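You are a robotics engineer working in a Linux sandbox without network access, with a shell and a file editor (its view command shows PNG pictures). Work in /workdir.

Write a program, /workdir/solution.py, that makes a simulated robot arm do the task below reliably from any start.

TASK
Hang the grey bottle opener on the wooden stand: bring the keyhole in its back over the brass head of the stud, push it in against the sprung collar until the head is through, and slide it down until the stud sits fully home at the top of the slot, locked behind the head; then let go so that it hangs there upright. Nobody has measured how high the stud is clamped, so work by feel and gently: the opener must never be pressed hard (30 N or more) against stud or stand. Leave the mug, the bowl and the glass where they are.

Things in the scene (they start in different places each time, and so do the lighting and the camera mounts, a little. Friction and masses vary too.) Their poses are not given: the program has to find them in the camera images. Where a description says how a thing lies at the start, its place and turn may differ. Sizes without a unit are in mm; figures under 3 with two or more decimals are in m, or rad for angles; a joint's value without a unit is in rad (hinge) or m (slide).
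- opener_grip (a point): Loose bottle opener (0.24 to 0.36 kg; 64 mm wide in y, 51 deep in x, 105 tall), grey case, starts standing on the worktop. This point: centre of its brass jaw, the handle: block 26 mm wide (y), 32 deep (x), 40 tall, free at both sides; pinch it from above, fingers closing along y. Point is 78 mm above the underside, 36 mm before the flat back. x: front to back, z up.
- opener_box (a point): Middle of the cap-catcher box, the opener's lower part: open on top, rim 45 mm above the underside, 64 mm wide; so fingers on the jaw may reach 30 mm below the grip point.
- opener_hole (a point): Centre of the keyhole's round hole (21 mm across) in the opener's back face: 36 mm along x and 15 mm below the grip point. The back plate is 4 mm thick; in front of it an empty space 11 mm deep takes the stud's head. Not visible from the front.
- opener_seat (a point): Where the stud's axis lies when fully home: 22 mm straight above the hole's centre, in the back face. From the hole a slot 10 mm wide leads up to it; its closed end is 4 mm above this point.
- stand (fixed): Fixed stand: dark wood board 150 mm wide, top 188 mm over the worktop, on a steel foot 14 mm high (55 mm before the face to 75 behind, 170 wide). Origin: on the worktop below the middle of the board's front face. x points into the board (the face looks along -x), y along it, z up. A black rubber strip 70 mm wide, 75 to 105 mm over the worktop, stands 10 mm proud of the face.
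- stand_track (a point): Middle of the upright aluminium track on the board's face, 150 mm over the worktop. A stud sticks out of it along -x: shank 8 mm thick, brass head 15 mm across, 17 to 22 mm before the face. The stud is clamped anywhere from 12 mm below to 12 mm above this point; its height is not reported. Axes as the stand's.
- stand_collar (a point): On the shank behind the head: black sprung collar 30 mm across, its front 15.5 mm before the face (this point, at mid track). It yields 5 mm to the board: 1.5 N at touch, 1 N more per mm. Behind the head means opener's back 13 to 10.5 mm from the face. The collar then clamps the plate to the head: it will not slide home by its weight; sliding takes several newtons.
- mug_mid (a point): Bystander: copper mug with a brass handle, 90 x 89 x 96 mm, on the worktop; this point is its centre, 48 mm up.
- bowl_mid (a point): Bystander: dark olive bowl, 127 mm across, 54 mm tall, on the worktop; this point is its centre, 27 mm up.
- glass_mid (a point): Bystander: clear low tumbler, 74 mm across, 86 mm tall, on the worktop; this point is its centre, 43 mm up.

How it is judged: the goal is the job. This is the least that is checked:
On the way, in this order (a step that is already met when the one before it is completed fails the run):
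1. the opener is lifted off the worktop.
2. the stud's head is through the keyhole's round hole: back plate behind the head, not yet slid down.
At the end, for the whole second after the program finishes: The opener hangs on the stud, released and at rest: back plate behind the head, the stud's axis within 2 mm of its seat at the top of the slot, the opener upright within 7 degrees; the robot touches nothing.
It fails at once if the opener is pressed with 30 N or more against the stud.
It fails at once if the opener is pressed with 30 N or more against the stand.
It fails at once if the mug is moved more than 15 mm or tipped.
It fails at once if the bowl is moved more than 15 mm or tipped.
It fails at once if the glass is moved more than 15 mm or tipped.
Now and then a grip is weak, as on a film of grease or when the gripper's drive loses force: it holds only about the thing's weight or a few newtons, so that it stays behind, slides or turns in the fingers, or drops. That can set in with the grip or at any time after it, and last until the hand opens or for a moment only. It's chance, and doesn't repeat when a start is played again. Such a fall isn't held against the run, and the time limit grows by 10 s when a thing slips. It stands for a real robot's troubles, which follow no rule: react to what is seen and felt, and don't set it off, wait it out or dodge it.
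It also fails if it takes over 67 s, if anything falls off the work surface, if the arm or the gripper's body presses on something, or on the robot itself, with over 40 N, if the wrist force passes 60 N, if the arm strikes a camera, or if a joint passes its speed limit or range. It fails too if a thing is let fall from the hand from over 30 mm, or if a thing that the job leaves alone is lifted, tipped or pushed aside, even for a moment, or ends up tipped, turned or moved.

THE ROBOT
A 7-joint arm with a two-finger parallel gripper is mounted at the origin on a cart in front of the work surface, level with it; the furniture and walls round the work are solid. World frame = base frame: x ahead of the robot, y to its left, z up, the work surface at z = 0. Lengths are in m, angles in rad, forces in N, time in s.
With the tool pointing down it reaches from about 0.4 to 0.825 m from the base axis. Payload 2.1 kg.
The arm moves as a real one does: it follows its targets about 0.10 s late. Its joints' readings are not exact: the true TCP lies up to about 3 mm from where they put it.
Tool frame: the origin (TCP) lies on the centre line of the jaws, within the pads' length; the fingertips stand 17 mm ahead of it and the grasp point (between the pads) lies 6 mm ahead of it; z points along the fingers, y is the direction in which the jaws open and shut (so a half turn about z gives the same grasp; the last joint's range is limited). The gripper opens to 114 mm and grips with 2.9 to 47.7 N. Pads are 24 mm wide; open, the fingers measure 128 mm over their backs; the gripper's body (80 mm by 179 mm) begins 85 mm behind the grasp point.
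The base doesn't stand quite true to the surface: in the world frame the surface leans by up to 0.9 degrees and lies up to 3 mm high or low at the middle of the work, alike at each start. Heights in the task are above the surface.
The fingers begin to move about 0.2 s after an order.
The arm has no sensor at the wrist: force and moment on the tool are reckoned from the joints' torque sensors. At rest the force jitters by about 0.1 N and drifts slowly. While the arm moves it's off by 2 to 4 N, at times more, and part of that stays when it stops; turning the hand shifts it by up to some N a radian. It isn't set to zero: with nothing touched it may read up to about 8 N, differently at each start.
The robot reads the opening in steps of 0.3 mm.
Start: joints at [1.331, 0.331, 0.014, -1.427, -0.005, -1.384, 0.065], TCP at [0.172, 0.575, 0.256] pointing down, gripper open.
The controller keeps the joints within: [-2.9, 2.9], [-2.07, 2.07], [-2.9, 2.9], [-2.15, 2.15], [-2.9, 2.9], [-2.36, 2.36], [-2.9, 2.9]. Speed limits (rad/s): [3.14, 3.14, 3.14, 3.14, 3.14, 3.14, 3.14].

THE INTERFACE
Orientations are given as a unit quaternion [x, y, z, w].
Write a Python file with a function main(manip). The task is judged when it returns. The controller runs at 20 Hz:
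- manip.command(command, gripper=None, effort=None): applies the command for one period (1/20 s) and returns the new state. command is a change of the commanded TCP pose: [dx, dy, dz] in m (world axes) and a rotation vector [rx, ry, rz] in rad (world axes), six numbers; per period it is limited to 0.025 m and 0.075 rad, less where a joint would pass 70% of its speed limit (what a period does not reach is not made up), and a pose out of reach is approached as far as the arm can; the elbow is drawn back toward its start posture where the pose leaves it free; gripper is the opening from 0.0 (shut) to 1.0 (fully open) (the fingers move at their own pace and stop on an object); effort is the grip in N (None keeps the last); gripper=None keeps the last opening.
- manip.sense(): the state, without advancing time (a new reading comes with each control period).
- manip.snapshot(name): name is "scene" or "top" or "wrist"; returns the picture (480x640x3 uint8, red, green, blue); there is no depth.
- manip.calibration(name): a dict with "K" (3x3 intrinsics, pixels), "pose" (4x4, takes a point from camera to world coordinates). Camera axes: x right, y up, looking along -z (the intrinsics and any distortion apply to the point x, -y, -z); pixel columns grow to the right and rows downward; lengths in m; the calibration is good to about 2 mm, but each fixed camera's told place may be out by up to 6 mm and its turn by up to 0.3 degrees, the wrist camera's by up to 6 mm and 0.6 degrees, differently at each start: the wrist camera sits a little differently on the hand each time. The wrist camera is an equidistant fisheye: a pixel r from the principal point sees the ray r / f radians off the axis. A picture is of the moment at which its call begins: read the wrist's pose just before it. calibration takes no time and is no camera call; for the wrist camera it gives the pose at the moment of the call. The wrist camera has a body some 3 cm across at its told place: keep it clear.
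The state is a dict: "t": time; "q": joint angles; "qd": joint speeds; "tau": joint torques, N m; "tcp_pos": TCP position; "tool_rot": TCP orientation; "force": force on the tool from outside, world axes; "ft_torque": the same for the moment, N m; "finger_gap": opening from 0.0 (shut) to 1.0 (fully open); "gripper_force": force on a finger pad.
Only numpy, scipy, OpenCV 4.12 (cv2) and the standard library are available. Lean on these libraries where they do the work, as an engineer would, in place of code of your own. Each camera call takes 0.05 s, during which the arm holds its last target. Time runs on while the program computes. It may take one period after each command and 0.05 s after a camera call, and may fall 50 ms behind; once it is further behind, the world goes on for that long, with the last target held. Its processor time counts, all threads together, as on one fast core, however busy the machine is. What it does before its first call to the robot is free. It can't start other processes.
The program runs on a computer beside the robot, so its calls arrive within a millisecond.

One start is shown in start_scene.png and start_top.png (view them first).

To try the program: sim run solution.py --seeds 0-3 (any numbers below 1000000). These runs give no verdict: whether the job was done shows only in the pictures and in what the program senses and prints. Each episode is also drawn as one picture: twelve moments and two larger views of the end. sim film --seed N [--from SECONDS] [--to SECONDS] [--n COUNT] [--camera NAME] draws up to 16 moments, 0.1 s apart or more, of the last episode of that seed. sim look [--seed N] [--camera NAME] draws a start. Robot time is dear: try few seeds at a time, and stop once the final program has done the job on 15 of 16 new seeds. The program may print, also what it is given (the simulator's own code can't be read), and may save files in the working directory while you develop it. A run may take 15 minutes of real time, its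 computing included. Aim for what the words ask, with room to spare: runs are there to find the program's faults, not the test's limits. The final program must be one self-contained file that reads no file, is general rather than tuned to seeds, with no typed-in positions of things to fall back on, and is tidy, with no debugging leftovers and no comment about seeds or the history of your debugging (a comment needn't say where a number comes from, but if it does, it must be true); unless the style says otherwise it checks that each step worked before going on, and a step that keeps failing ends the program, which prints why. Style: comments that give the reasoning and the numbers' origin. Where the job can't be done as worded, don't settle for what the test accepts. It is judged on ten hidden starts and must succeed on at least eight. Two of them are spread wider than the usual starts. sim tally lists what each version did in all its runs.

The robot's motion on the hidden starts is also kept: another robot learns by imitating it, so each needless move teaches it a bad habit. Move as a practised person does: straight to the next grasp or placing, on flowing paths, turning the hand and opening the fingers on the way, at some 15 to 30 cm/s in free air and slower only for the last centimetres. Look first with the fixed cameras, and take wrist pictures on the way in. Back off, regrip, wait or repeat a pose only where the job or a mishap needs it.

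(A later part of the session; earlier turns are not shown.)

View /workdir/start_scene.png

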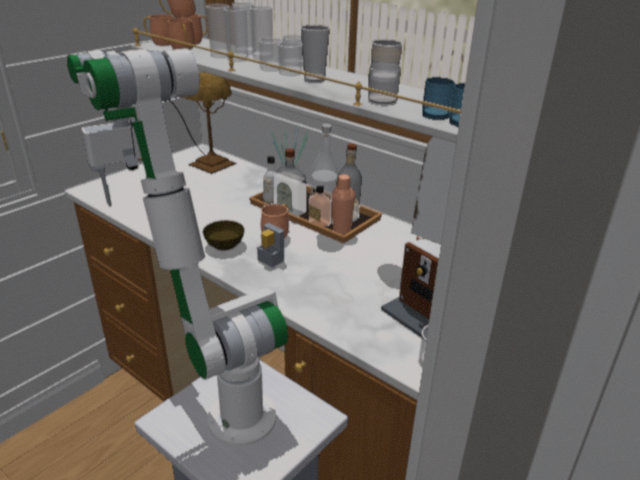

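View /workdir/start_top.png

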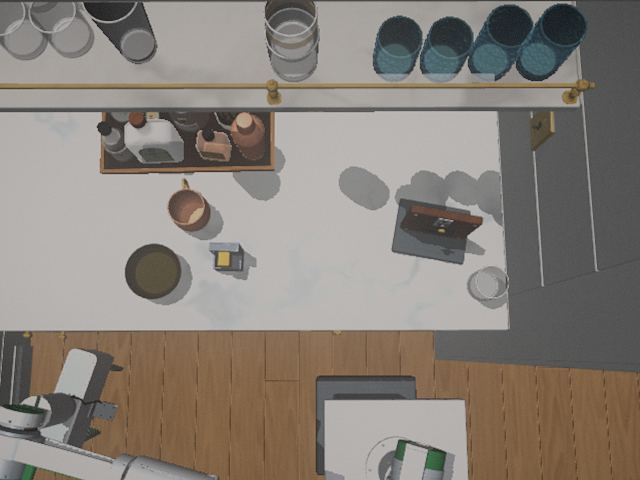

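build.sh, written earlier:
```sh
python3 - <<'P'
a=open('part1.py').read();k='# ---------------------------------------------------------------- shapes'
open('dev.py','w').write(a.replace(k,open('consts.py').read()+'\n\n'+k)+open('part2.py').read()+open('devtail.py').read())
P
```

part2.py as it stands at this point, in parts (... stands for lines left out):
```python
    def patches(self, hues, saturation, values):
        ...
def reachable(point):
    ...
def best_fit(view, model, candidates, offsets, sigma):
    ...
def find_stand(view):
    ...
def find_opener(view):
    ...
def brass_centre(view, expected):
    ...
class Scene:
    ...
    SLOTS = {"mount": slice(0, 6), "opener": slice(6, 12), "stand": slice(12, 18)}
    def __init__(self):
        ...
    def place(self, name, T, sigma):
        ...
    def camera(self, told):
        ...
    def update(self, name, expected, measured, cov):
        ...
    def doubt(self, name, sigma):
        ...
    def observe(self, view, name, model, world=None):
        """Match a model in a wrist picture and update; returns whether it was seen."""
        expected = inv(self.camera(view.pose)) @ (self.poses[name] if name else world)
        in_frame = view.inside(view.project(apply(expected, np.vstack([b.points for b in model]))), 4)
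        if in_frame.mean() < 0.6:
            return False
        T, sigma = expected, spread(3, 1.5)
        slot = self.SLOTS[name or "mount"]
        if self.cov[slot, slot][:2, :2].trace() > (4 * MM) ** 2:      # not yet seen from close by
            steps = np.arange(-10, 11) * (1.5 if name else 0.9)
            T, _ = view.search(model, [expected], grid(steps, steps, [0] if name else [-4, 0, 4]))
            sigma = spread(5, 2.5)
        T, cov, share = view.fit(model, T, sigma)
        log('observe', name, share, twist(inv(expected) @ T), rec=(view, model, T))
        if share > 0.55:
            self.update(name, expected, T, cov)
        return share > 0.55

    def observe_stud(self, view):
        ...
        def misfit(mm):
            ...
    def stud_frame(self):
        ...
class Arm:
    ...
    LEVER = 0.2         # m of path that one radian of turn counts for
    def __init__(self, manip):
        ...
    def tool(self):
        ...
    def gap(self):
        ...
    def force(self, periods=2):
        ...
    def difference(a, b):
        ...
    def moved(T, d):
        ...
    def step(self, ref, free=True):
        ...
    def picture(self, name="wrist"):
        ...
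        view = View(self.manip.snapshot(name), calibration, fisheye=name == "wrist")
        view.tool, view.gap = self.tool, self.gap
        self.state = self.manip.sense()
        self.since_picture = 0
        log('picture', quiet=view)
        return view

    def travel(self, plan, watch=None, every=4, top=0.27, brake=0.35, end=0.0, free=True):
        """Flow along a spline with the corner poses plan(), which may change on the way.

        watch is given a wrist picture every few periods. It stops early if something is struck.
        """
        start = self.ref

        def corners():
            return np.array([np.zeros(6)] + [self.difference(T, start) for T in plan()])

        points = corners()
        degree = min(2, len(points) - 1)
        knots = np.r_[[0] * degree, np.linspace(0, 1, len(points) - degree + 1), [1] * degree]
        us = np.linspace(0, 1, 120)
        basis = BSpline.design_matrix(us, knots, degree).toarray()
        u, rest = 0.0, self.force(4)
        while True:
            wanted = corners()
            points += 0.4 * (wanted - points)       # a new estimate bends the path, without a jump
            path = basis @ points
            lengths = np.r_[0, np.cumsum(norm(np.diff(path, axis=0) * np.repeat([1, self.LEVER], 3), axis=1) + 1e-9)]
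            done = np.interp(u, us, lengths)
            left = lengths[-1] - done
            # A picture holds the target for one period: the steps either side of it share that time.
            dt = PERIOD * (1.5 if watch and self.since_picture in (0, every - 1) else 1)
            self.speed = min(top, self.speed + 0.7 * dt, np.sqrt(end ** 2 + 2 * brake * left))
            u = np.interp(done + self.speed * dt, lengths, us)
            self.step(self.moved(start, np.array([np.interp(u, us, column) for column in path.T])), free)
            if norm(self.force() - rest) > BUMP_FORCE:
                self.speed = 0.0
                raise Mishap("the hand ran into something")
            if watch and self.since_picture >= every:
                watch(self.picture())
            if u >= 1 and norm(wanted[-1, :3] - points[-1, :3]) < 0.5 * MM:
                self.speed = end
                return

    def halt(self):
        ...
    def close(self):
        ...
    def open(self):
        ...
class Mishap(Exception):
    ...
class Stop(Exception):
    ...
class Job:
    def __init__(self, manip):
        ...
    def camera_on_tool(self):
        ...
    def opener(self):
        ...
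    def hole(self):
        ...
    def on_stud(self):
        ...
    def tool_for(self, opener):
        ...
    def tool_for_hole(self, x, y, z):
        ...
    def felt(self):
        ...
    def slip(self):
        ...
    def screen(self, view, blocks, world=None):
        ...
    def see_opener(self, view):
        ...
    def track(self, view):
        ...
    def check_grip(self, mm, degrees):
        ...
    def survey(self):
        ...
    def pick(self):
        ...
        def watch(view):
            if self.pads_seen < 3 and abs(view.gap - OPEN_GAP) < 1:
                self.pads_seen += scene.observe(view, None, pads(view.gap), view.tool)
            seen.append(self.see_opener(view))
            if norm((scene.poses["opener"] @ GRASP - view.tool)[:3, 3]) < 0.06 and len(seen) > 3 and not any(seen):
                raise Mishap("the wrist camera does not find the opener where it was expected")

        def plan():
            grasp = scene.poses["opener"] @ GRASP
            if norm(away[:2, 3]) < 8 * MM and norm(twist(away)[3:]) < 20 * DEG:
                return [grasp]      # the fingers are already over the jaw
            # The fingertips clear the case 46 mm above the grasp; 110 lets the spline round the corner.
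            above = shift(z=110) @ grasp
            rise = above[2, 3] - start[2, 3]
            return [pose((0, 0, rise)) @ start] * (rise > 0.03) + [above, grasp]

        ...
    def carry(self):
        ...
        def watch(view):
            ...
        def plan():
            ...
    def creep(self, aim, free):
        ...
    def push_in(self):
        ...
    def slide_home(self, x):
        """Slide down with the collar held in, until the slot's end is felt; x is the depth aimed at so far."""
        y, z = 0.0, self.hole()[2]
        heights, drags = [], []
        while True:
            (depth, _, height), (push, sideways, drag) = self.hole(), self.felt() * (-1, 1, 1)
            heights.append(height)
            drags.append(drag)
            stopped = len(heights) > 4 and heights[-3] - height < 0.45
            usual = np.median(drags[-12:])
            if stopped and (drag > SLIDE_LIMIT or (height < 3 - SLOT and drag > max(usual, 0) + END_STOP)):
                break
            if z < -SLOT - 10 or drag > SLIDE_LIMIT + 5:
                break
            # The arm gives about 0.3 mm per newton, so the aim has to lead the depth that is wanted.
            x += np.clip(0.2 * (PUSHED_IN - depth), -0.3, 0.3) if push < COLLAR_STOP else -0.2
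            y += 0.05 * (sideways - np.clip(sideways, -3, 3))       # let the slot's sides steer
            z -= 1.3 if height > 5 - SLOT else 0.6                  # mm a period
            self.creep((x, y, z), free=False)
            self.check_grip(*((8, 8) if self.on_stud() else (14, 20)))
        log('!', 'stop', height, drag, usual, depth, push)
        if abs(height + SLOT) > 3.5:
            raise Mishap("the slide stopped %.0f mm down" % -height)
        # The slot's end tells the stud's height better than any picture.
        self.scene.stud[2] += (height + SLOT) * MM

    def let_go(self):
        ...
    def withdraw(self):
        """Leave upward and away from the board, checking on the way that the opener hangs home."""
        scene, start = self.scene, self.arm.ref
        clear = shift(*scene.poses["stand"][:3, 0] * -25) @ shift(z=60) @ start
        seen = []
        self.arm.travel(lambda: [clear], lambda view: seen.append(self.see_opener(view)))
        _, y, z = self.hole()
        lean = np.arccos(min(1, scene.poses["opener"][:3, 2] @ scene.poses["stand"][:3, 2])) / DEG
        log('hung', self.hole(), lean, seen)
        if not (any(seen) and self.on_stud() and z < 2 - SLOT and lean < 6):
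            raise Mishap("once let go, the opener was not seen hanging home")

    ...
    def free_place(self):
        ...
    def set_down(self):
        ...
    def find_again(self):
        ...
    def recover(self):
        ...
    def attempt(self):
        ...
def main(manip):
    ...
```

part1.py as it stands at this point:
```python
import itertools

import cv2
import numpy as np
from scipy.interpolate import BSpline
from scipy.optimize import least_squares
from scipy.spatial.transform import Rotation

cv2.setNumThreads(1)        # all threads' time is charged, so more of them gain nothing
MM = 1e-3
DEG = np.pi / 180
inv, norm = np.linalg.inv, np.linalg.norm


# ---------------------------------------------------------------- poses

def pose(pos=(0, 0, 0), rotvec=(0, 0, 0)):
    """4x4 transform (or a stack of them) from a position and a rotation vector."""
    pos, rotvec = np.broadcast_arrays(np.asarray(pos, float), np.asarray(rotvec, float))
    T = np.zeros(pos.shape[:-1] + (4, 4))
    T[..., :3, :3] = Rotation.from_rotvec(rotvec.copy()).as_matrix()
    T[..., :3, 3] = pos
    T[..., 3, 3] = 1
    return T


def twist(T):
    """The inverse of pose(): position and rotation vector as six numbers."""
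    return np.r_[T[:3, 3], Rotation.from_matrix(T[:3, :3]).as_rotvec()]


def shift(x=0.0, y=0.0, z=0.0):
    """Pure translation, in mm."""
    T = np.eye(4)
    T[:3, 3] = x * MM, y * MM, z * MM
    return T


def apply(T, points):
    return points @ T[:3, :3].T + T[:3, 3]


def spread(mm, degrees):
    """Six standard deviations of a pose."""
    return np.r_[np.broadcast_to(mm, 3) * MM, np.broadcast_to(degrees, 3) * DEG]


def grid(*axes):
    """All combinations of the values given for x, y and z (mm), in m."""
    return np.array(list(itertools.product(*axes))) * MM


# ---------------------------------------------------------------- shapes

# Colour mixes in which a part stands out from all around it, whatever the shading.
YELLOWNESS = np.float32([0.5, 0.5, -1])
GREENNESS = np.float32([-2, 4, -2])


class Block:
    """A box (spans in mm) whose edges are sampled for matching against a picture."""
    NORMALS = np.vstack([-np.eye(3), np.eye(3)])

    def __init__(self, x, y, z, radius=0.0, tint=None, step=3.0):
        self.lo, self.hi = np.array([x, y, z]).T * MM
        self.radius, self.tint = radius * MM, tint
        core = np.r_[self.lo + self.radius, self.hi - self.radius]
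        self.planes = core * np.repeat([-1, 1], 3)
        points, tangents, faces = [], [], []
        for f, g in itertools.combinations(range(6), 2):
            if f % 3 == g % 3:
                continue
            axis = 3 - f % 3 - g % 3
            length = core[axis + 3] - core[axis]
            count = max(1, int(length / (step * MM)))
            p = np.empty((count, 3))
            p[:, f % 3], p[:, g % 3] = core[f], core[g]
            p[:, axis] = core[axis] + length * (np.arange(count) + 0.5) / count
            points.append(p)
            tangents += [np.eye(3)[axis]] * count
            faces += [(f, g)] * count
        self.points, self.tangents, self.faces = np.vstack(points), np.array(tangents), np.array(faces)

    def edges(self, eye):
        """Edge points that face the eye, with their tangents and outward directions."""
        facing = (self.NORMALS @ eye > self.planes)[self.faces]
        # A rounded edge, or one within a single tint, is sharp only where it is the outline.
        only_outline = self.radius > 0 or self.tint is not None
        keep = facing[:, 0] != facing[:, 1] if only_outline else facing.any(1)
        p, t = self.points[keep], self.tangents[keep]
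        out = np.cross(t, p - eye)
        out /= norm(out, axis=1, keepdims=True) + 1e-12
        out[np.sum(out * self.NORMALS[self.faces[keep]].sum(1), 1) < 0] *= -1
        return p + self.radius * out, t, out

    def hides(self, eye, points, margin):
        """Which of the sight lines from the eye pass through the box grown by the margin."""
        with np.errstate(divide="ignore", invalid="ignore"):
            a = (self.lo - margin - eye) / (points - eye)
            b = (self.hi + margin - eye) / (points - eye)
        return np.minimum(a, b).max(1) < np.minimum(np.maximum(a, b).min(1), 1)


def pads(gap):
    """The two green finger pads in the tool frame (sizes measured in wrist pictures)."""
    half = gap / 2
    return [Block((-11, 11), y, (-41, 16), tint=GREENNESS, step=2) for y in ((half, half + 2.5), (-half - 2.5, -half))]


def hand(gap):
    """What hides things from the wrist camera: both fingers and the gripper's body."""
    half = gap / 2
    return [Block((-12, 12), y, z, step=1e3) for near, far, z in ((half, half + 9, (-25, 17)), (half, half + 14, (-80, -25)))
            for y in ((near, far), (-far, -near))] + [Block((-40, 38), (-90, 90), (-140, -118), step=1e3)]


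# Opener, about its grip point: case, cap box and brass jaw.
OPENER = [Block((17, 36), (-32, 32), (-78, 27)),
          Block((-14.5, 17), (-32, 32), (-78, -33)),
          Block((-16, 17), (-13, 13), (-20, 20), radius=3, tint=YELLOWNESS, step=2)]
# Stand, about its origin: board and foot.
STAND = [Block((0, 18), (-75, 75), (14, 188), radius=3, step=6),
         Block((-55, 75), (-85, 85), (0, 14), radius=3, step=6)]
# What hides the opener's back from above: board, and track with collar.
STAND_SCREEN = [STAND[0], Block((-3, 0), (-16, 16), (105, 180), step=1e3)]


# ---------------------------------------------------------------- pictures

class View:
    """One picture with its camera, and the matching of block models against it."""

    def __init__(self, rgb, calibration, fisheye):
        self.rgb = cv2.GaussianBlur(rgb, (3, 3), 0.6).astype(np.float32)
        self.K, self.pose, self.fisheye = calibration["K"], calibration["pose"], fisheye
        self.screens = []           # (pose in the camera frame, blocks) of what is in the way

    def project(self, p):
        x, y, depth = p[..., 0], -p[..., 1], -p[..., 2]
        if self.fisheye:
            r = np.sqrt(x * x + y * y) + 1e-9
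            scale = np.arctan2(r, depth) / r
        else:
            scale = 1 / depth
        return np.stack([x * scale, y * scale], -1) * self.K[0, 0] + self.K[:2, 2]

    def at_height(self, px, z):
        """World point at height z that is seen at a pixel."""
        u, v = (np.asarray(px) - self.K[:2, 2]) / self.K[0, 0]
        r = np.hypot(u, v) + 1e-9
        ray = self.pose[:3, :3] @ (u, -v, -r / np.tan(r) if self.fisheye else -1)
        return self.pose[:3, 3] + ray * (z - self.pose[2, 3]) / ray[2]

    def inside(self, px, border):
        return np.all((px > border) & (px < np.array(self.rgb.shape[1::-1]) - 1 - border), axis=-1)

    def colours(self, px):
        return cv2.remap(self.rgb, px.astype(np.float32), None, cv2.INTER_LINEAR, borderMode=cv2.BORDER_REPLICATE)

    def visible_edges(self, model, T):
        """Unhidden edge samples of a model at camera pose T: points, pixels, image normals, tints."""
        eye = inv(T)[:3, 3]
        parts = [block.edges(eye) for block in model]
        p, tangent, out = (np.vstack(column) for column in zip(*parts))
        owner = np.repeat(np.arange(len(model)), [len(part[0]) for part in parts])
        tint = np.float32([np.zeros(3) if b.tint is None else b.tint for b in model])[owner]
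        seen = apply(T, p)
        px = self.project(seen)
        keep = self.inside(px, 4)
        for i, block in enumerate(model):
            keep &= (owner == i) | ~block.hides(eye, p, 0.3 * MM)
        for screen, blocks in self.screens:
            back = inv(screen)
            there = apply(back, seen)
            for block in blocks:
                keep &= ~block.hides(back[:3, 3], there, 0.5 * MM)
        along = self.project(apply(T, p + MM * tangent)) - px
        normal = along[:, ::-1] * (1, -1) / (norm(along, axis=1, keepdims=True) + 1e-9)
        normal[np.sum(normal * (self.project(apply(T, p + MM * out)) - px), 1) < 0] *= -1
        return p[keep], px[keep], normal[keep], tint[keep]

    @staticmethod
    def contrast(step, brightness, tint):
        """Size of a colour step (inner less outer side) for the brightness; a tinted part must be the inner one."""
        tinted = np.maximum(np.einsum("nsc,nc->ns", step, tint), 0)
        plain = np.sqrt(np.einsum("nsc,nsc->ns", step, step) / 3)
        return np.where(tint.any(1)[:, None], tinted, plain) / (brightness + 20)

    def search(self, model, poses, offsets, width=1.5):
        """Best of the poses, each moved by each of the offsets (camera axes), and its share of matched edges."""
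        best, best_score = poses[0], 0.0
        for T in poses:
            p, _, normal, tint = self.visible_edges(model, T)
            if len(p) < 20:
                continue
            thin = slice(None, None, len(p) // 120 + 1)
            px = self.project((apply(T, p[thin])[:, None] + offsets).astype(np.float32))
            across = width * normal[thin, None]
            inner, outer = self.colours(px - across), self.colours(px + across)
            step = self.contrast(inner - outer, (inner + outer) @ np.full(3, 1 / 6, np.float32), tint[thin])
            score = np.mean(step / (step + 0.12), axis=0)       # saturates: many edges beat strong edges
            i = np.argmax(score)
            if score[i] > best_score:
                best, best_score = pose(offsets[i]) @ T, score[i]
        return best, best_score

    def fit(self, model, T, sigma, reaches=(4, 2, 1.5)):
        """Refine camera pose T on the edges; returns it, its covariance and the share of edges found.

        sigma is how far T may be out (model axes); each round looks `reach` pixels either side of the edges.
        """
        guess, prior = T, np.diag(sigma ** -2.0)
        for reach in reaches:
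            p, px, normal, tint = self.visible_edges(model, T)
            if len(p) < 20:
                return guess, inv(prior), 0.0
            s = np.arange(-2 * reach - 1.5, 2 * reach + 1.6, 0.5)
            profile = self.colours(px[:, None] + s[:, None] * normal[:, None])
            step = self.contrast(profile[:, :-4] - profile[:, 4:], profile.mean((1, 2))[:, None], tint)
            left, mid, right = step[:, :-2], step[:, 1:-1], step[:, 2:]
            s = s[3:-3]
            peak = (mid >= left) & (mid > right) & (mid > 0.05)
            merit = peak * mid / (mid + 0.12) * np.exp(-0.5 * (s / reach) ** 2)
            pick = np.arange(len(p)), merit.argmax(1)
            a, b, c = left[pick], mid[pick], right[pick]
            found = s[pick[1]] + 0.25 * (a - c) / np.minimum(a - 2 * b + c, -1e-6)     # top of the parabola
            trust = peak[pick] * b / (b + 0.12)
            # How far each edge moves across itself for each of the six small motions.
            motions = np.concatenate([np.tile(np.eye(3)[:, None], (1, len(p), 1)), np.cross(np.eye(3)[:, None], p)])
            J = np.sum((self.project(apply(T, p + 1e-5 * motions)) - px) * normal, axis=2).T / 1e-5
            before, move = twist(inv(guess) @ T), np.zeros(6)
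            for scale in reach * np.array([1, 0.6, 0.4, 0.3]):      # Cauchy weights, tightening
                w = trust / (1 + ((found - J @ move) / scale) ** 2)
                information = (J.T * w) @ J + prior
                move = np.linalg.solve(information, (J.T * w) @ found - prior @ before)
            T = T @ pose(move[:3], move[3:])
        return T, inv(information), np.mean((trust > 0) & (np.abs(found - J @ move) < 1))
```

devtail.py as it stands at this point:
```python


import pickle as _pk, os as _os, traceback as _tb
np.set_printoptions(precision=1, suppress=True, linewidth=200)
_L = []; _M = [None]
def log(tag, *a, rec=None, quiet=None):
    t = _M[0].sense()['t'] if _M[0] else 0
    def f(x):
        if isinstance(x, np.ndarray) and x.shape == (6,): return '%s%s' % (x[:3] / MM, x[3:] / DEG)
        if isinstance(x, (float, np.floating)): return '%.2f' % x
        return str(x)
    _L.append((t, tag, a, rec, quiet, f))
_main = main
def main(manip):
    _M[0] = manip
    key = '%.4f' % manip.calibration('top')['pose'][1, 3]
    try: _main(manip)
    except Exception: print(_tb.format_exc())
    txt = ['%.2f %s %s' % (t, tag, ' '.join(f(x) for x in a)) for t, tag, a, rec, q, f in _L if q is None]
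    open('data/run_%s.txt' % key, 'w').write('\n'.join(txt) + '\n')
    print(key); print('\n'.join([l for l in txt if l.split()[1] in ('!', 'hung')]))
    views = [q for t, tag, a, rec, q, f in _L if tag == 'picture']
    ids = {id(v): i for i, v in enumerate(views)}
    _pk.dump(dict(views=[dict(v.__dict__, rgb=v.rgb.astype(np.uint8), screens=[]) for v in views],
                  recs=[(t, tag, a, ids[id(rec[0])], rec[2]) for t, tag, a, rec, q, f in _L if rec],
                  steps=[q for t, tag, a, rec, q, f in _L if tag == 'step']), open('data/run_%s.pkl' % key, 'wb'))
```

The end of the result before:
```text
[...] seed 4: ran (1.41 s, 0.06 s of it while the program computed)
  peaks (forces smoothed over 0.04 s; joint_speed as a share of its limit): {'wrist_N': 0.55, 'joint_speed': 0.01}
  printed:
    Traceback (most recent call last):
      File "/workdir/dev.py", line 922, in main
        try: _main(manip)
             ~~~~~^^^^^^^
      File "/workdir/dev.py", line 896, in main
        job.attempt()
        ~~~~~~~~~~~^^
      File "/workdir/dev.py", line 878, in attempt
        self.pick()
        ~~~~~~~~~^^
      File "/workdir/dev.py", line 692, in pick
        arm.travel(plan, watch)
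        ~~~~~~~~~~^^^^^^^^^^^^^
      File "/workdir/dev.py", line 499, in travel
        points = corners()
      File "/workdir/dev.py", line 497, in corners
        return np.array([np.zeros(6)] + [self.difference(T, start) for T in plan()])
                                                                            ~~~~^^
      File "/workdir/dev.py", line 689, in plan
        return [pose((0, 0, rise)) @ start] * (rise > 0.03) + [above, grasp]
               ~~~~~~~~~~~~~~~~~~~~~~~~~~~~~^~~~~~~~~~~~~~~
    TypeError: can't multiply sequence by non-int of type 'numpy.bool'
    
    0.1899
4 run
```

```bash
cd /workdir; python3 - <<'E'
s=open('part2.py').read()
s=s.replace("return [pose((0, 0, rise)) @ start] * (rise > 0.03) + [above, grasp]","return ([pose((0, 0, rise)) @ start] if rise > 0.03 else []) + [above, grasp]")
open('part2.py','w').write(s)
E
sh build.sh; sim run dev.py --seeds 1; cat data/run_0.1917.txt
```

```text
seed 1: stopped at 2.43 s: the force at the wrist passed 60 N (2.43 s, 0.11 s of it while the program computed)
  peaks (forces smoothed over 0.04 s; joint_speed as a share of its limit): {'wrist_N': 61.6, 'joint_speed': 0.19}
seed 1 drawn, picture: /workdir/pics/film_10_1.png
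1 run
0.05 best_fit [0.83] 0.97
0.12 best_fit [0.74, 0.38, 0.35] 0.88
0.12 survey stand [560.2 -30.8  -0.8][-0.  -0.4  9.8]
0.12 survey opener [404.9 159.2  76.9][-0.  -0.4 11.2]
```

View /workdir/pics/film_10_1.png

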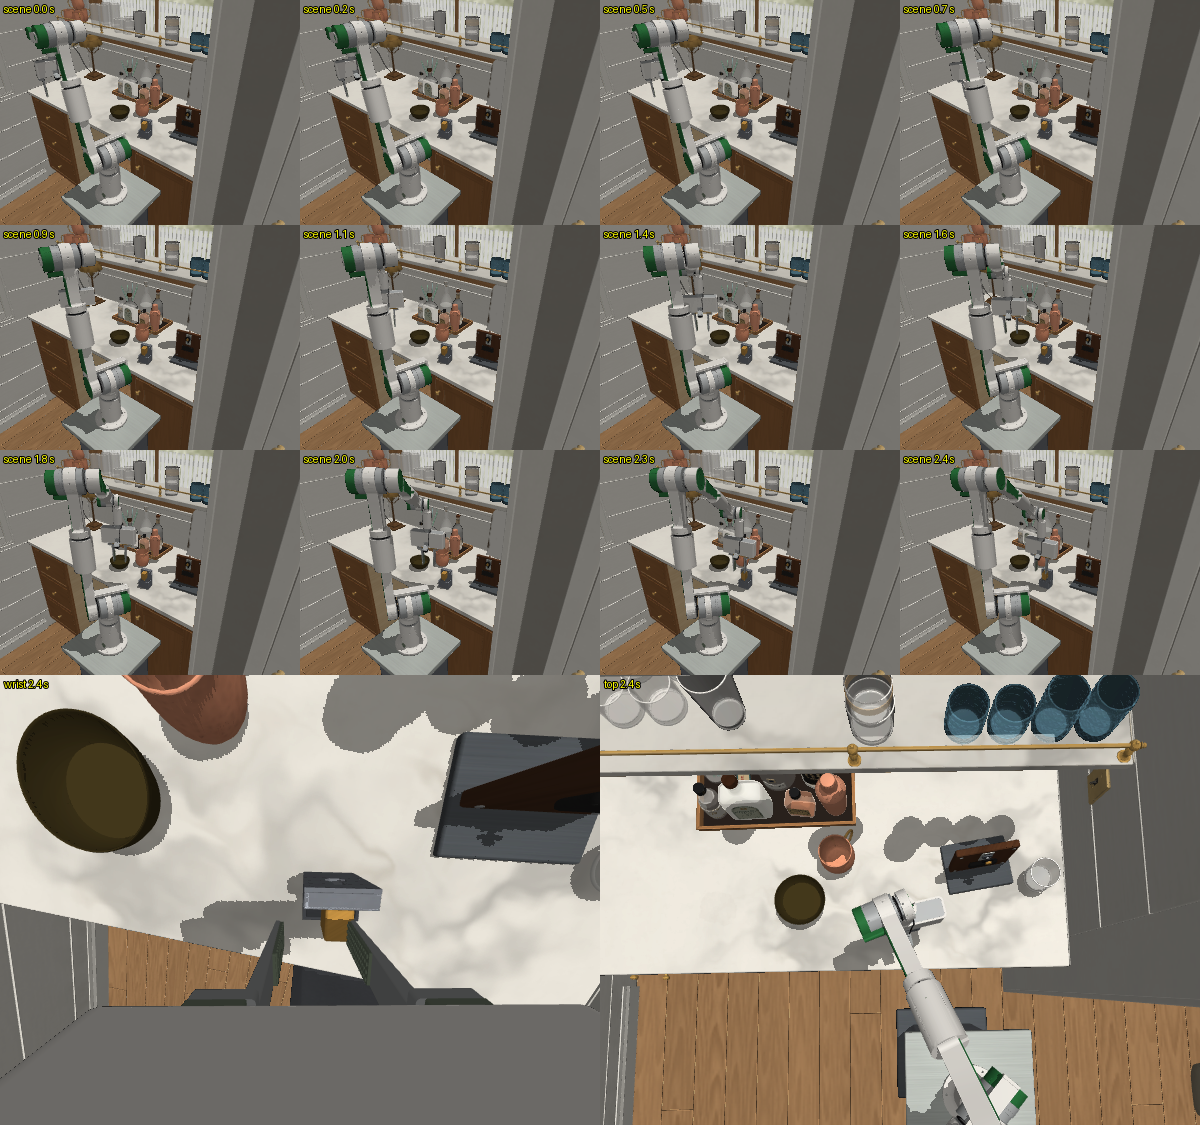

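```bash
cd /workdir; python3 - <<'E'
s=open('part2.py').read()
a=s.index("        degree = min(2, len(points) - 1)");b=s.index("        u, rest = 0.0")
s=s[:a]+s[b:]
s=s.replace("            path = basis @ points\n","            path = self.rounded(points)\n            us = np.linspace(0, 1, len(path))\n")
s=s.replace('''    def travel(self''','''    @staticmethod
    def rounded(points):
        """Straight legs joined by parabolas, which take up to 100 mm, or half, of each leg."""
        t = np.linspace(0, 1, 16)[:, None]
        path = [points[:1]]
        for before, corner, after in zip(points, points[1:], points[2:]):
            a, b = (leg * min(0.5, 0.1 / (norm(leg[:3]) + 1e-9)) for leg in (before - corner, after - corner))
            path.append(corner + (1 - t) ** 2 * a + t ** 2 * b)
        return np.vstack(path + [points[-1:]])

    def travel(self''')
s=s.replace("Flow along a spline with the corner poses","Flow through the corner poses")
s=s.replace("""            # The fingertips clear the case 46 mm above the grasp; 110 lets the spline round the corner.
            above = shift(z=110) @ grasp""","""            # The fingertips meet the case's top 46 mm above the grasp; with a corner at 130 the last 65 are plumb.
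            above = shift(z=130) @ grasp""")
open('part2.py','w').write(s)
p=open('part1.py').read().replace("from scipy.interpolate import BSpline\n","");open('part1.py','w').write(p)
p=open('devtail.py').read().replace("except Exception:","except BaseException:").replace("t = _M[0].sense()['t'] if _M[0] else 0","t = _M[0].sense()['t'] if _M[0] else 0");open('devtail.py','w').write(p)
E
sh build.sh; sim run dev.py --seeds 1; cat data/run_0.1917.txt
```

```text
seed 1: ran (10.94 s, 0.19 s of it while the program computed)
  peaks (forces smoothed over 0.04 s; joint_speed as a share of its limit): {'wrist_N': 13.32, 'joint_speed': 0.25}
  printed:
    The opener hangs on the stud.
    0.1917
    8.57 ! stop -24.16 9.25 4.33 -10.84 7.11
    9.57 hung [-12.8  -1.5 -22.2] 1.56 [np.True_, np.True_, np.True_]
seed 1 drawn, picture: /workdir/pics/film_11_1.png
1 run
0.05 best_fit [0.83] 0.97
0.17 best_fit [0.74, 0.38, 0.35] 0.88
0.17 survey stand [560.2 -30.8  -0.8][-0.  -0.4  9.8]
0.17 survey opener [404.9 159.2  76.9][-0.  -0.4 11.2]
0.42 observe opener 0.00 [0. 0. 0.][-0.  0.  0.]
0.68 observe opener 0.63 [-5.5 13.  -1.1][-0.5  1.3 -0.2]
0.93 observe opener 0.75 [  5.6 -18.    2.6][-0.6 -0.4  1.6]
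1.18 observe None 0.93 [-7.4 -9.9 -2.5][ 0.  -1.1 -0.7]
1.18 observe opener 0.75 [-0.3 -1.6  0.3][-0.5 -0.2 -0.7]
1.43 observe None 0.93 [-0.2 -0.4 -0.1][ 0.1 -0.5 -0.4]
1.43 observe opener 0.80 [ 0.1 -1.  -1.8][-0.   0.  -0.6]
1.68 observe None 0.95 [-0.5 -0.2 -0.2][ 0.  -0.7  0. ]
1.68 observe opener 0.82 [-0.1  0.1 -1.3][ 0.1  0.1 -0.8]
1.93 observe opener 0.91 [ 0.1 -0.4 -3. ][ 0.5 -0.  -0.1]
2.17 observe opener 0.85 [-0.1  0.7 -2. ][ 0.3  0.1 -0.7]
2.42 observe opener 0.96 [ 0.2  1.4 -0.3][ 0.1 -0.  -0. ]
2.67 observe opener 0.93 [0.4 0.8 0.8][ 0.  -0.1 -0. ]
2.92 observe opener 0.96 [0.4 0.4 0.6][-0.  -0.  -0.1]
2.98 at grasp [ 1.3 -0.1  1.3][ 0.   0.1 -0.1] [ 5.4  3.  -2.3][-0.1  0.1 -0.4] [408.6 152.4  75.3][-0.2 -0.5 12. ]
3.58 track 0.94 [-0.1  0.2  1.1][-0.1  0.2 -0.1] [0.1 0.1 0.3][0.2 0.1 0.2] 44.99
3.83 track 0.92 [ 0.   0.  -0.3][ 0.1 -0.1 -0.1] [0.1 0.1 0.4][0.2 0.1 0.2] 44.99
4.08 track 0.92 [0.1 0.1 0.4][ 0. -0. -0.] [0.1 0.1 0.4][0.2 0.1 0.2] 44.99
4.08 observe stand 0.89 [ 3.4 -7.1  1.1][-0.3 -0.1 -0.2]
4.33 track 0.93 [0.1 0.  0.3][ 0.1 -0.  -0. ] [0.1 0.1 0.4][0.2 0.1 0.2] 44.99
4.33 observe stand 0.87 [-0.3  0.5  0. ][-0.1 -0.1 -0.1]
4.58 track 0.96 [0.1 0.  0.5][ 0.  0. -0.] [0.1 0.1 0.3][0.1 0.1 0.2] 44.99
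4.58 observe stand 0.84 [-0.   0.8  0.3][ 0.  -0.   0.5]
4.58 stud 1 [-19.    0.1 160.1] 0.80 [0.  0.4]
4.83 track 0.90 [ 0.1 -0.1 -0.4][ 0.4  1.  -0.1] [0.1 0.1 0.4][0.2 0.1 0.2] 45.00
4.83 observe stand 0.87 [-0.   0.5  0.6][0.1 0.2 0.1]
4.83 stud 2 [-19.1   0.2 160. ] 0.90 [0.4 0. ]
5.08 track 0.96 [ 0.5  0.  -2.3][ 0.3  4.4 -0.1] [0.1 0.1 0.4][0.2 0.1 0.2] 45.00
5.08 observe stand 0.76 [-0.3 -0.3 -1.8][0.  0.2 0.1]
5.08 stud 3 [-19.3   0.4 160.3] 0.93 [ 0.1 -0.3]
5.33 track 0.92 [ 0.5  0.  -2.6][ 0.3  4.3 -0.3] [0.1 0.1 0.4][0.2 0.1 0.2] 45.00
5.33 observe stand 0.88 [ 0.2 -0.2 -0.6][ 0.1 -0.  -0.1]
5.33 stud 4 [-19.4   0.5 160.6] 0.74 [-0.1 -0.6]
5.58 track 0.86 [ 0.4 -0.  -2.6][ 0.4  4.3 -0.3] [0.1 0.1 0.4][0.3 0.1 0.2] 45.00
5.58 observe stand 0.90 [ 0.1 -0.2  0.2][-0.2 -0.1 -0.2]
5.58 stud 4 [-19.4   0.5 160.6] 0.73 [-0.1 -0.6]
5.83 track 0.75 [ 0.4 -0.  -2.7][ 0.5  4.3 -0.2] [0.1 0.2 0.4][0.3 0.1 0.2] 45.00
5.83 creep [-26.   0.   0.] [-24.5  -0.4  -0.2] [ 0.4 -0.9  0.3]
5.88 creep [-25.   0.   0.] [-24.1  -0.5  -0.2] [ 0.1 -1.1  0.1]
5.92 creep [-24.   0.   0.] [-23.7  -0.7  -0.2] [-0.5 -0.6 -0.3]
5.97 creep [-23.   0.   0.] [-23.1  -0.7  -0.1] [-1.2 -0.1 -0.2]
6.08 track 0.73 [ 0.4 -0.2 -2.8][ 0.5  4.3 -0.2] [0.1 0.2 0.4][0.2 0.1 0.2] 45.00
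6.08 creep [-22.   0.   0.] [-21.6  -0.6   0. ] [-1.3 -0.5 -0.3]
6.12 creep [-21.   0.   0.] [-21.1  -0.5   0.2] [-0.4 -0.5 -0.6]
6.17 creep [-20.   0.   0.] [-20.8  -0.6   0.2] [-0.5 -0.3 -0.8]
6.22 creep [-19.   0.   0.] [-20.   -0.5   0.2] [-1.  -0.  -0.8]
6.33 track 0.69 [ 0.5 -0.  -2.8][ 1.1  3.9 -0.4] [0.1 0.2 0.4][0.3 0.1 0.2] 45.00
6.33 creep [-18.   0.   0.] [-17.9  -0.3   0.3] [-1.2  0.3 -1. ]
6.38 creep [-17.   0.   0.] [-17.2  -0.4   0.3] [-1.4  0.2 -1.3]
6.42 creep [-16.   0.   0.] [-17.   -0.6   0.2] [-1.5  0.6 -1.1]
6.47 creep [-15.   0.   0.] [-16.   -0.5   0.2] [-0.3  0.3 -1.3]
6.58 track 0.79 [ 0.3 -0.2 -2.9][ 0.6  4.3 -0.3] [0.1 0.2 0.4][0.3 0.1 0.2] 45.00
6.58 creep [-14.   0.   0.] [-15.5  -0.6  -0.5] [ 0.2 -0.4 -1. ]
6.62 creep [-13.   0.   0.] [-15.1  -0.7  -0.6] [-0.4 -0.1 -0. ]
6.67 creep [-12.   0.   0.] [-14.8  -0.7  -0.6] [-0.7  0.5  0.4]
6.72 creep [-11.   0.   0.] [-14.2  -0.7  -0.6] [-1.5  0.5  0.6]
6.83 track 0.74 [ 0.3 -0.2 -3. ][ 0.6  4.1 -0.3] [0.1 0.2 0.5][0.3 0.2 0.2] 45.00
6.83 creep [-10.   0.   0.] [-12.6  -0.7  -0.7] [-2.4  0.3  0.9]
6.88 creep [-9.4  0.   0. ] [-12.1  -0.8  -0.8] [-3.2  0.8  1. ]
6.92 creep [-8.8  0.   0. ] [-11.7  -0.8  -0.9] [-3.4  1.3  0.8]
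6.97 creep [-8.8  0.  -2.2] [-11.2  -0.9  -1.1] [-3.3  1.3  1.3]
7.08 track 0.82 [ 0.3 -0.2 -3. ][ 0.7  4.1 -0.3] [0.1 0.2 0.5][0.3 0.1 0.2] 45.00
7.08 creep [-8.9  0.  -3.5] [-11.   -1.2  -2.2] [-3.6  0.8  2. ]
7.12 creep [-9.   0.  -4.8] [-11.   -1.3  -2.5] [-5.5  0.1  2.4]
7.17 creep [-9.1  0.  -6.1] [-11.   -1.5  -3.1] [-7.5  0.2  2.4]
7.22 creep [-9.2  0.  -7.4] [-11.   -1.9  -4.1] [-7.6  0.   2.4]
7.33 track 0.79 [ 0.3 -0.2 -2.8][ 0.8  4.1 -0.3] [0.1 0.2 0.4][0.3 0.2 0.2] 45.00
7.33 creep [-9.4  0.  -8.7] [-11.   -2.8  -6.3] [-7.2 -0.2  2.5]
7.38 creep [ -9.5   0.  -10. ] [-11.   -3.1  -7. ] [-6.8 -0.2  3.2]
7.42 creep [ -9.6   0.  -11.3] [-11.   -3.3  -7.7] [-7.2 -0.3  3.6]
7.47 creep [ -9.7   0.  -12.6] [-10.9  -3.3  -8.4] [-8.4  0.7  5.1]
7.58 track 0.80 [ 0.3 -0.2 -2.8][ 0.8  3.9 -0.4] [0.1 0.2 0.4][0.3 0.2 0.2] 45.00
7.58 creep [ -9.9   0.  -13.9] [-11.   -2.  -10.4] [-9.6  1.9  7.6]
7.62 creep [-10.    0.  -15.2] [-11.   -1.5 -11.8] [-8.4  1.   5.5]
7.67 creep [-10.1   0.  -16.5] [-11.   -1.4 -12.8] [-6.2 -0.2  2.8]
7.72 creep [-10.2   0.  -17.8] [-11.   -1.5 -14. ] [-5.5 -0.   3.7]
7.83 track 0.83 [ 0.3 -0.2 -2.7][ 0.8  4.  -0.3] [0.1 0.2 0.4][0.4 0.2 0.2] 45.00
7.83 creep [-10.4   0.  -19.1] [-11.   -1.4 -16.5] [-5.3  0.1  4.6]
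7.88 creep [-10.5   0.  -20.4] [-11.   -1.5 -17.3] [-5.2  0.1  4.3]
7.92 creep [-10.6   0.  -21. ] [-11.   -1.5 -18. ] [-5.8 -0.2  3.7]
7.97 creep [-10.7   0.  -21.6] [-11.   -1.5 -18.9] [-5.4 -0.9  4. ]
8.07 track 0.86 [ 0.3 -0.1 -2.7][ 0.8  4.  -0.3] [0.1 0.2 0.4][0.4 0.2 0.2] 45.00
8.07 creep [-10.9   0.  -22.2] [-11.   -1.4 -20.3] [-4.5 -1.1  4.1]
8.12 creep [-11.    0.  -22.8] [-11.   -1.4 -20.7] [-4.6 -0.6  4.4]
8.18 creep [-11.1   0.  -23.4] [-11.   -1.4 -21.1] [-4.5 -0.1  4.9]
8.22 creep [-11.3   0.  -24. ] [-11.   -1.4 -21.7] [-4.4  0.4  4.6]
8.32 track 0.93 [ 0.4 -0.1 -2.6][ 0.8  4.  -0.3] [0.1 0.1 0.4][0.3 0.2 0.2] 45.00
8.32 creep [-11.4   0.  -24.6] [-10.9  -1.4 -23. ] [-5.1  0.4  4.1]
8.38 creep [-11.5   0.  -25.2] [-10.9  -1.4 -23.4] [-5.5 -0.3  4.2]
8.43 creep [-11.7   0.  -25.8] [-10.9  -1.4 -23.8] [-5.6 -0.4  4.4]
8.47 creep [-11.8   0.  -26.4] [-10.9  -1.4 -24. ] [-6.2  0.2  6. ]
8.57 track 0.89 [ 0.3 -0.1 -2.7][ 0.8  3.7 -0.3] [0.2 0.2 0.4][0.4 0.3 0.2] 45.00
8.57 creep [-11.9   0.  -27. ] [-10.8  -1.5 -24.2] [-7.1  1.   9.3]
8.57 ! stop -24.16 9.25 4.33 -10.84 7.11
9.03 observe opener 0.92 [-2.3 -0.  -1. ][-0.4 -1.6  0.2]
9.28 observe opener 0.90 [-0.2  0.1 -0.3][ 0.2  0.1 -0.2]
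9.53 observe opener 0.83 [-0.   0.2 -0. ][-0.2  0.1 -0.3]
9.57 hung [-12.8  -1.5 -22.2] 1.56 [np.True_, np.True_, np.True_]
```

```bash
cd /workdir; python3 - <<'E'
s=open('part2.py').read()
s=s.replace('''            seen.append(self.see_opener(view))
            if norm((scene.poses["opener"] @ GRASP - view.tool)[:3, 3]) < 0.06 and len(seen) > 3 and not any(seen):
''','''            distance = norm((scene.poses["opener"] @ GRASP - view.tool)[:3, 3])
            if distance < 0.25:     # from further off it is small and at the picture's rim
                seen.append(self.see_opener(view))
            if distance < 0.07 and len(seen) > 2 and not any(seen):
''')
s=s.replace("            y += 0.05 * (sideways - np.clip(sideways, -3, 3))       # let the slot's sides steer\n",
"            # Joint friction pulls it aside as the motion turns downward; in the slot, the slot's sides steer.\n            y += -0.3 * aside if abs(sideways) < 2.5 else 0.05 * sideways\n            y = np.clip(y, -3, 3)\n")
s=s.replace("(depth, _, height), (push","(depth, aside, height), (push")
s=s.replace("steps = np.arange(-10, 11) * (1.5 if name else 0.9)","steps = np.arange(-12, 13) * (1.6 if name else 1.0)").replace("[-4, 0, 4]","[-5, 0, 5]")
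open('part2.py','w').write(s)
E
sh build.sh; sim run dev.py --seeds 2-5; grep -h -E "at grasp|stud|!|hung" data/run_*.txt
```

```text
seed 2: ran (10.93 s, 0.13 s of it while the program computed)
  peaks (forces smoothed over 0.04 s; joint_speed as a share of its limit): {'wrist_N': 15.31, 'joint_speed': 0.26}
  printed:
    The opener hangs on the stud.
    0.1844
    8.63 ! stop -22.06 9.25 3.16 -11.31 9.62
    9.63 hung [-13.3  -0.  -21.9] 1.34 [np.True_, np.True_, np.True_]
seed 3: ran (11.27 s, 0.23 s of it while the program computed)
  peaks (forces smoothed over 0.04 s; joint_speed as a share of its limit): {'wrist_N': 13.08, 'joint_speed': 0.29}
  printed:
    The opener hangs on the stud.
    0.1840
    8.84 ! stop -22.88 7.60 2.41 -11.03 6.74
    9.84 hung [-13.2   0.5 -21.9] 0.61 [np.True_, np.True_, np.True_]
seed 4: ran (10.72 s, 0.12 s of it while the program computed)
  peaks (forces smoothed over 0.04 s; joint_speed as a share of its limit): {'wrist_N': 13.7, 'joint_speed': 0.24}
  printed:
    The opener hangs on the stud.
    0.1899
    8.36 ! stop -23.42 7.34 1.11 -11.08 6.49
    9.36 hung [-13.1   0.2 -21.9] 0.86 [np.True_, np.True_, np.True_]
seed 5: ran (11.0 s, 0.2 s of it while the program computed)
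  peaks (forces smoothed over 0.04 s; joint_speed as a share of its limit): {'wrist_N': 16.17, 'joint_speed': 0.26}
  printed:
    The opener hangs on the stud.
    0.1903
    8.64 ! stop -22.53 10.26 3.24 -11.62 11.55
    9.64 hung [-13.7  -0.2 -21.9] 0.46 [np.True_, np.True_, np.True_]
seed 2 drawn, picture: /workdir/pics/film_15_2.png
seed 3 drawn, picture: /workdir/pics/film_15_3.png
seed 4 drawn, picture: /workdir/pics/film_15_4.png
seed 5 drawn, picture: /workdir/pics/film_15_5.png
4 run
3.24 at grasp [ 1.4 -0.6 -0.9][0.1 0.1 0.1] [ 0.9  0.1 -4.2][ 0.3 -0.  -0.4] [510.6 148.7  76.7][-0.1 -1.  -4.6]
4.84 stud 1 [-19.5  -0.  150.6] 0.75 [-0.  0.]
5.09 stud 2 [-19.4   0.2 150.9] 0.83 [0.4 0.5]
5.34 stud 3 [-19.5   0.1 150.9] 0.74 [-0.   0.1]
5.59 stud 4 [-19.5   0.3 151.3] 0.73 [ 0.3 -0.2]
5.84 stud 4 [-19.5   0.2 151.3] 0.69 [ 0.2 -0.2]
6.09 stud 4 [-19.5   0.2 151.3] 0.67 [ 0.2 -0.1]
8.84 ! stop -22.88 7.60 2.41 -11.03 6.74
9.84 hung [-13.2   0.5 -21.9] 0.61 [np.True_, np.True_, np.True_]
3.12 at grasp [1.2 0.1 0.1][0.  0.1 0. ] [ 1.6  4.4 -0.1][ 0.   0.6 -0. ] [463.5 128.8  75.1][-0.1 -0.7  3.2]
4.78 stud 1 [-19.   -0.  141.2] 0.92 [0.2 0.4]
5.03 stud 2 [-19.1   0.1 141.9] 0.90 [-0.   0.7]
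5.28 stud 3 [-19.2   0.5 142.8] 1.16 [1.  1.2]
5.53 stud 4 [-19.5   1.2 144. ] 1.00 [ 0.6 -0.1]
5.78 stud 4 [-19.5   0.9 143.8] 0.99 [ 0.6 -0.1]
6.03 stud 4 [-19.4   0.7 143.7] 1.00 [ 0.5 -0.1]
8.63 ! stop -22.06 9.25 3.16 -11.31 9.62
9.63 hung [-13.3  -0.  -21.9] 1.34 [np.True_, np.True_, np.True_]
2.76 at grasp [-0.4  0.4  0.1][ 0.  -0.2  0.1] [ 2.2 -2.7  2.3][ 0.3  0.3 -0.9] [411.1 192.5  74.3][-0.1 -0.7 18.5]
4.61 stud 1 [-19.2   0.1 157.2] 0.98 [ 0.1 -0.3]
4.86 stud 2 [-19.6   0.1 157.4] 0.95 [ 0.4 -0.2]
5.11 stud 3 [-19.7   0.4 158.7] 0.91 [ 0.4 -0.1]
5.36 stud 3 [-19.6   0.3 158.9] 0.86 [ 0.4 -0.1]
5.61 stud 3 [-19.5   0.2 159. ] 0.83 [0.3 0. ]
8.36 ! stop -23.42 7.34 1.11 -11.08 6.49
9.36 hung [-13.1   0.2 -21.9] 0.86 [np.True_, np.True_, np.True_]
2.69 at grasp [-0.2 -0.4  0.7][ 0.  -0.1  0.1] [-0.  -4.3 -0.8][ 0.   0.2 -0. ] [437.6 298.8  74.1][-0.2 -0.7  7.3]
4.79 stud 1 [-19.2   0.1 147. ] 0.86 [0.1 0.2]
5.04 stud 2 [-19.2   0.2 147.7] 0.90 [0.3 0.2]
5.29 stud 3 [-19.4   0.6 148.7] 1.07 [ 0.5 -0.2]
5.54 stud 3 [-19.3   0.6 148.8] 1.07 [ 0.5 -0.2]
5.79 stud 3 [-19.3   0.5 148.8] 1.01 [ 0.4 -0.2]
8.64 ! stop -22.53 10.26 3.24 -11.62 11.55
9.64 hung [-13.7  -0.2 -21.9] 0.46 [np.True_, np.True_, np.True_]
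2.98 at grasp [ 1.3 -0.1  1.3][ 0.   0.1 -0.1] [ 5.4  3.  -2.3][-0.1  0.1 -0.4] [408.6 152.4  75.3][-0.2 -0.5 12. ]
4.58 stud 1 [-19.    0.1 160.1] 0.80 [0.  0.4]
4.83 stud 2 [-19.1   0.2 160. ] 0.90 [0.4 0. ]
5.08 stud 3 [-19.3   0.4 160.3] 0.93 [ 0.1 -0.3]
5.33 stud 4 [-19.4   0.5 160.6] 0.74 [-0.1 -0.6]
5.58 stud 4 [-19.4   0.5 160.6] 0.73 [-0.1 -0.6]
8.57 ! stop -24.16 9.25 4.33 -10.84 7.11
9.57 hung [-12.8  -1.5 -22.2] 1.56 [np.True_, np.True_, np.True_]
2.74 at grasp [ 2.   0.6 -0.6][0.1 0.  0.2] [-1.1  3.3 -2.2][ 0.3 -0.2 -0.7] [530.5 267.8  76.6][-0.2 -0.9 14.7]
4.84 stud 1 [-19.1   0.2 154.8] 1.24 [0.7 0.3]
5.09 stud 2 [-19.1   0.2 153.9] 0.91 [0.7 0.3]
5.34 stud 3 [-19.2   0.4 154.2] 1.11 [0.3 0.1]
5.59 stud 4 [-19.4   0.9 155. ] 0.84 [ 0.2 -0.4]
5.84 stud 4 [-19.4   0.8 154.8] 0.82 [ 0.2 -0.4]
6.09 stud 4 [-19.4   0.7 154.8] 0.81 [ 0.2 -0.4]
9.49 hung [-13.5  -0.4 -23.2][-0.5 -0.1 -0. ]
9.74 hung [-13.2  -0.3 -23. ][-0.3 -0.5  0.2]
9.99 hung [-12.9  -0.4 -23.1][-0.2 -0.8  0.1]
```

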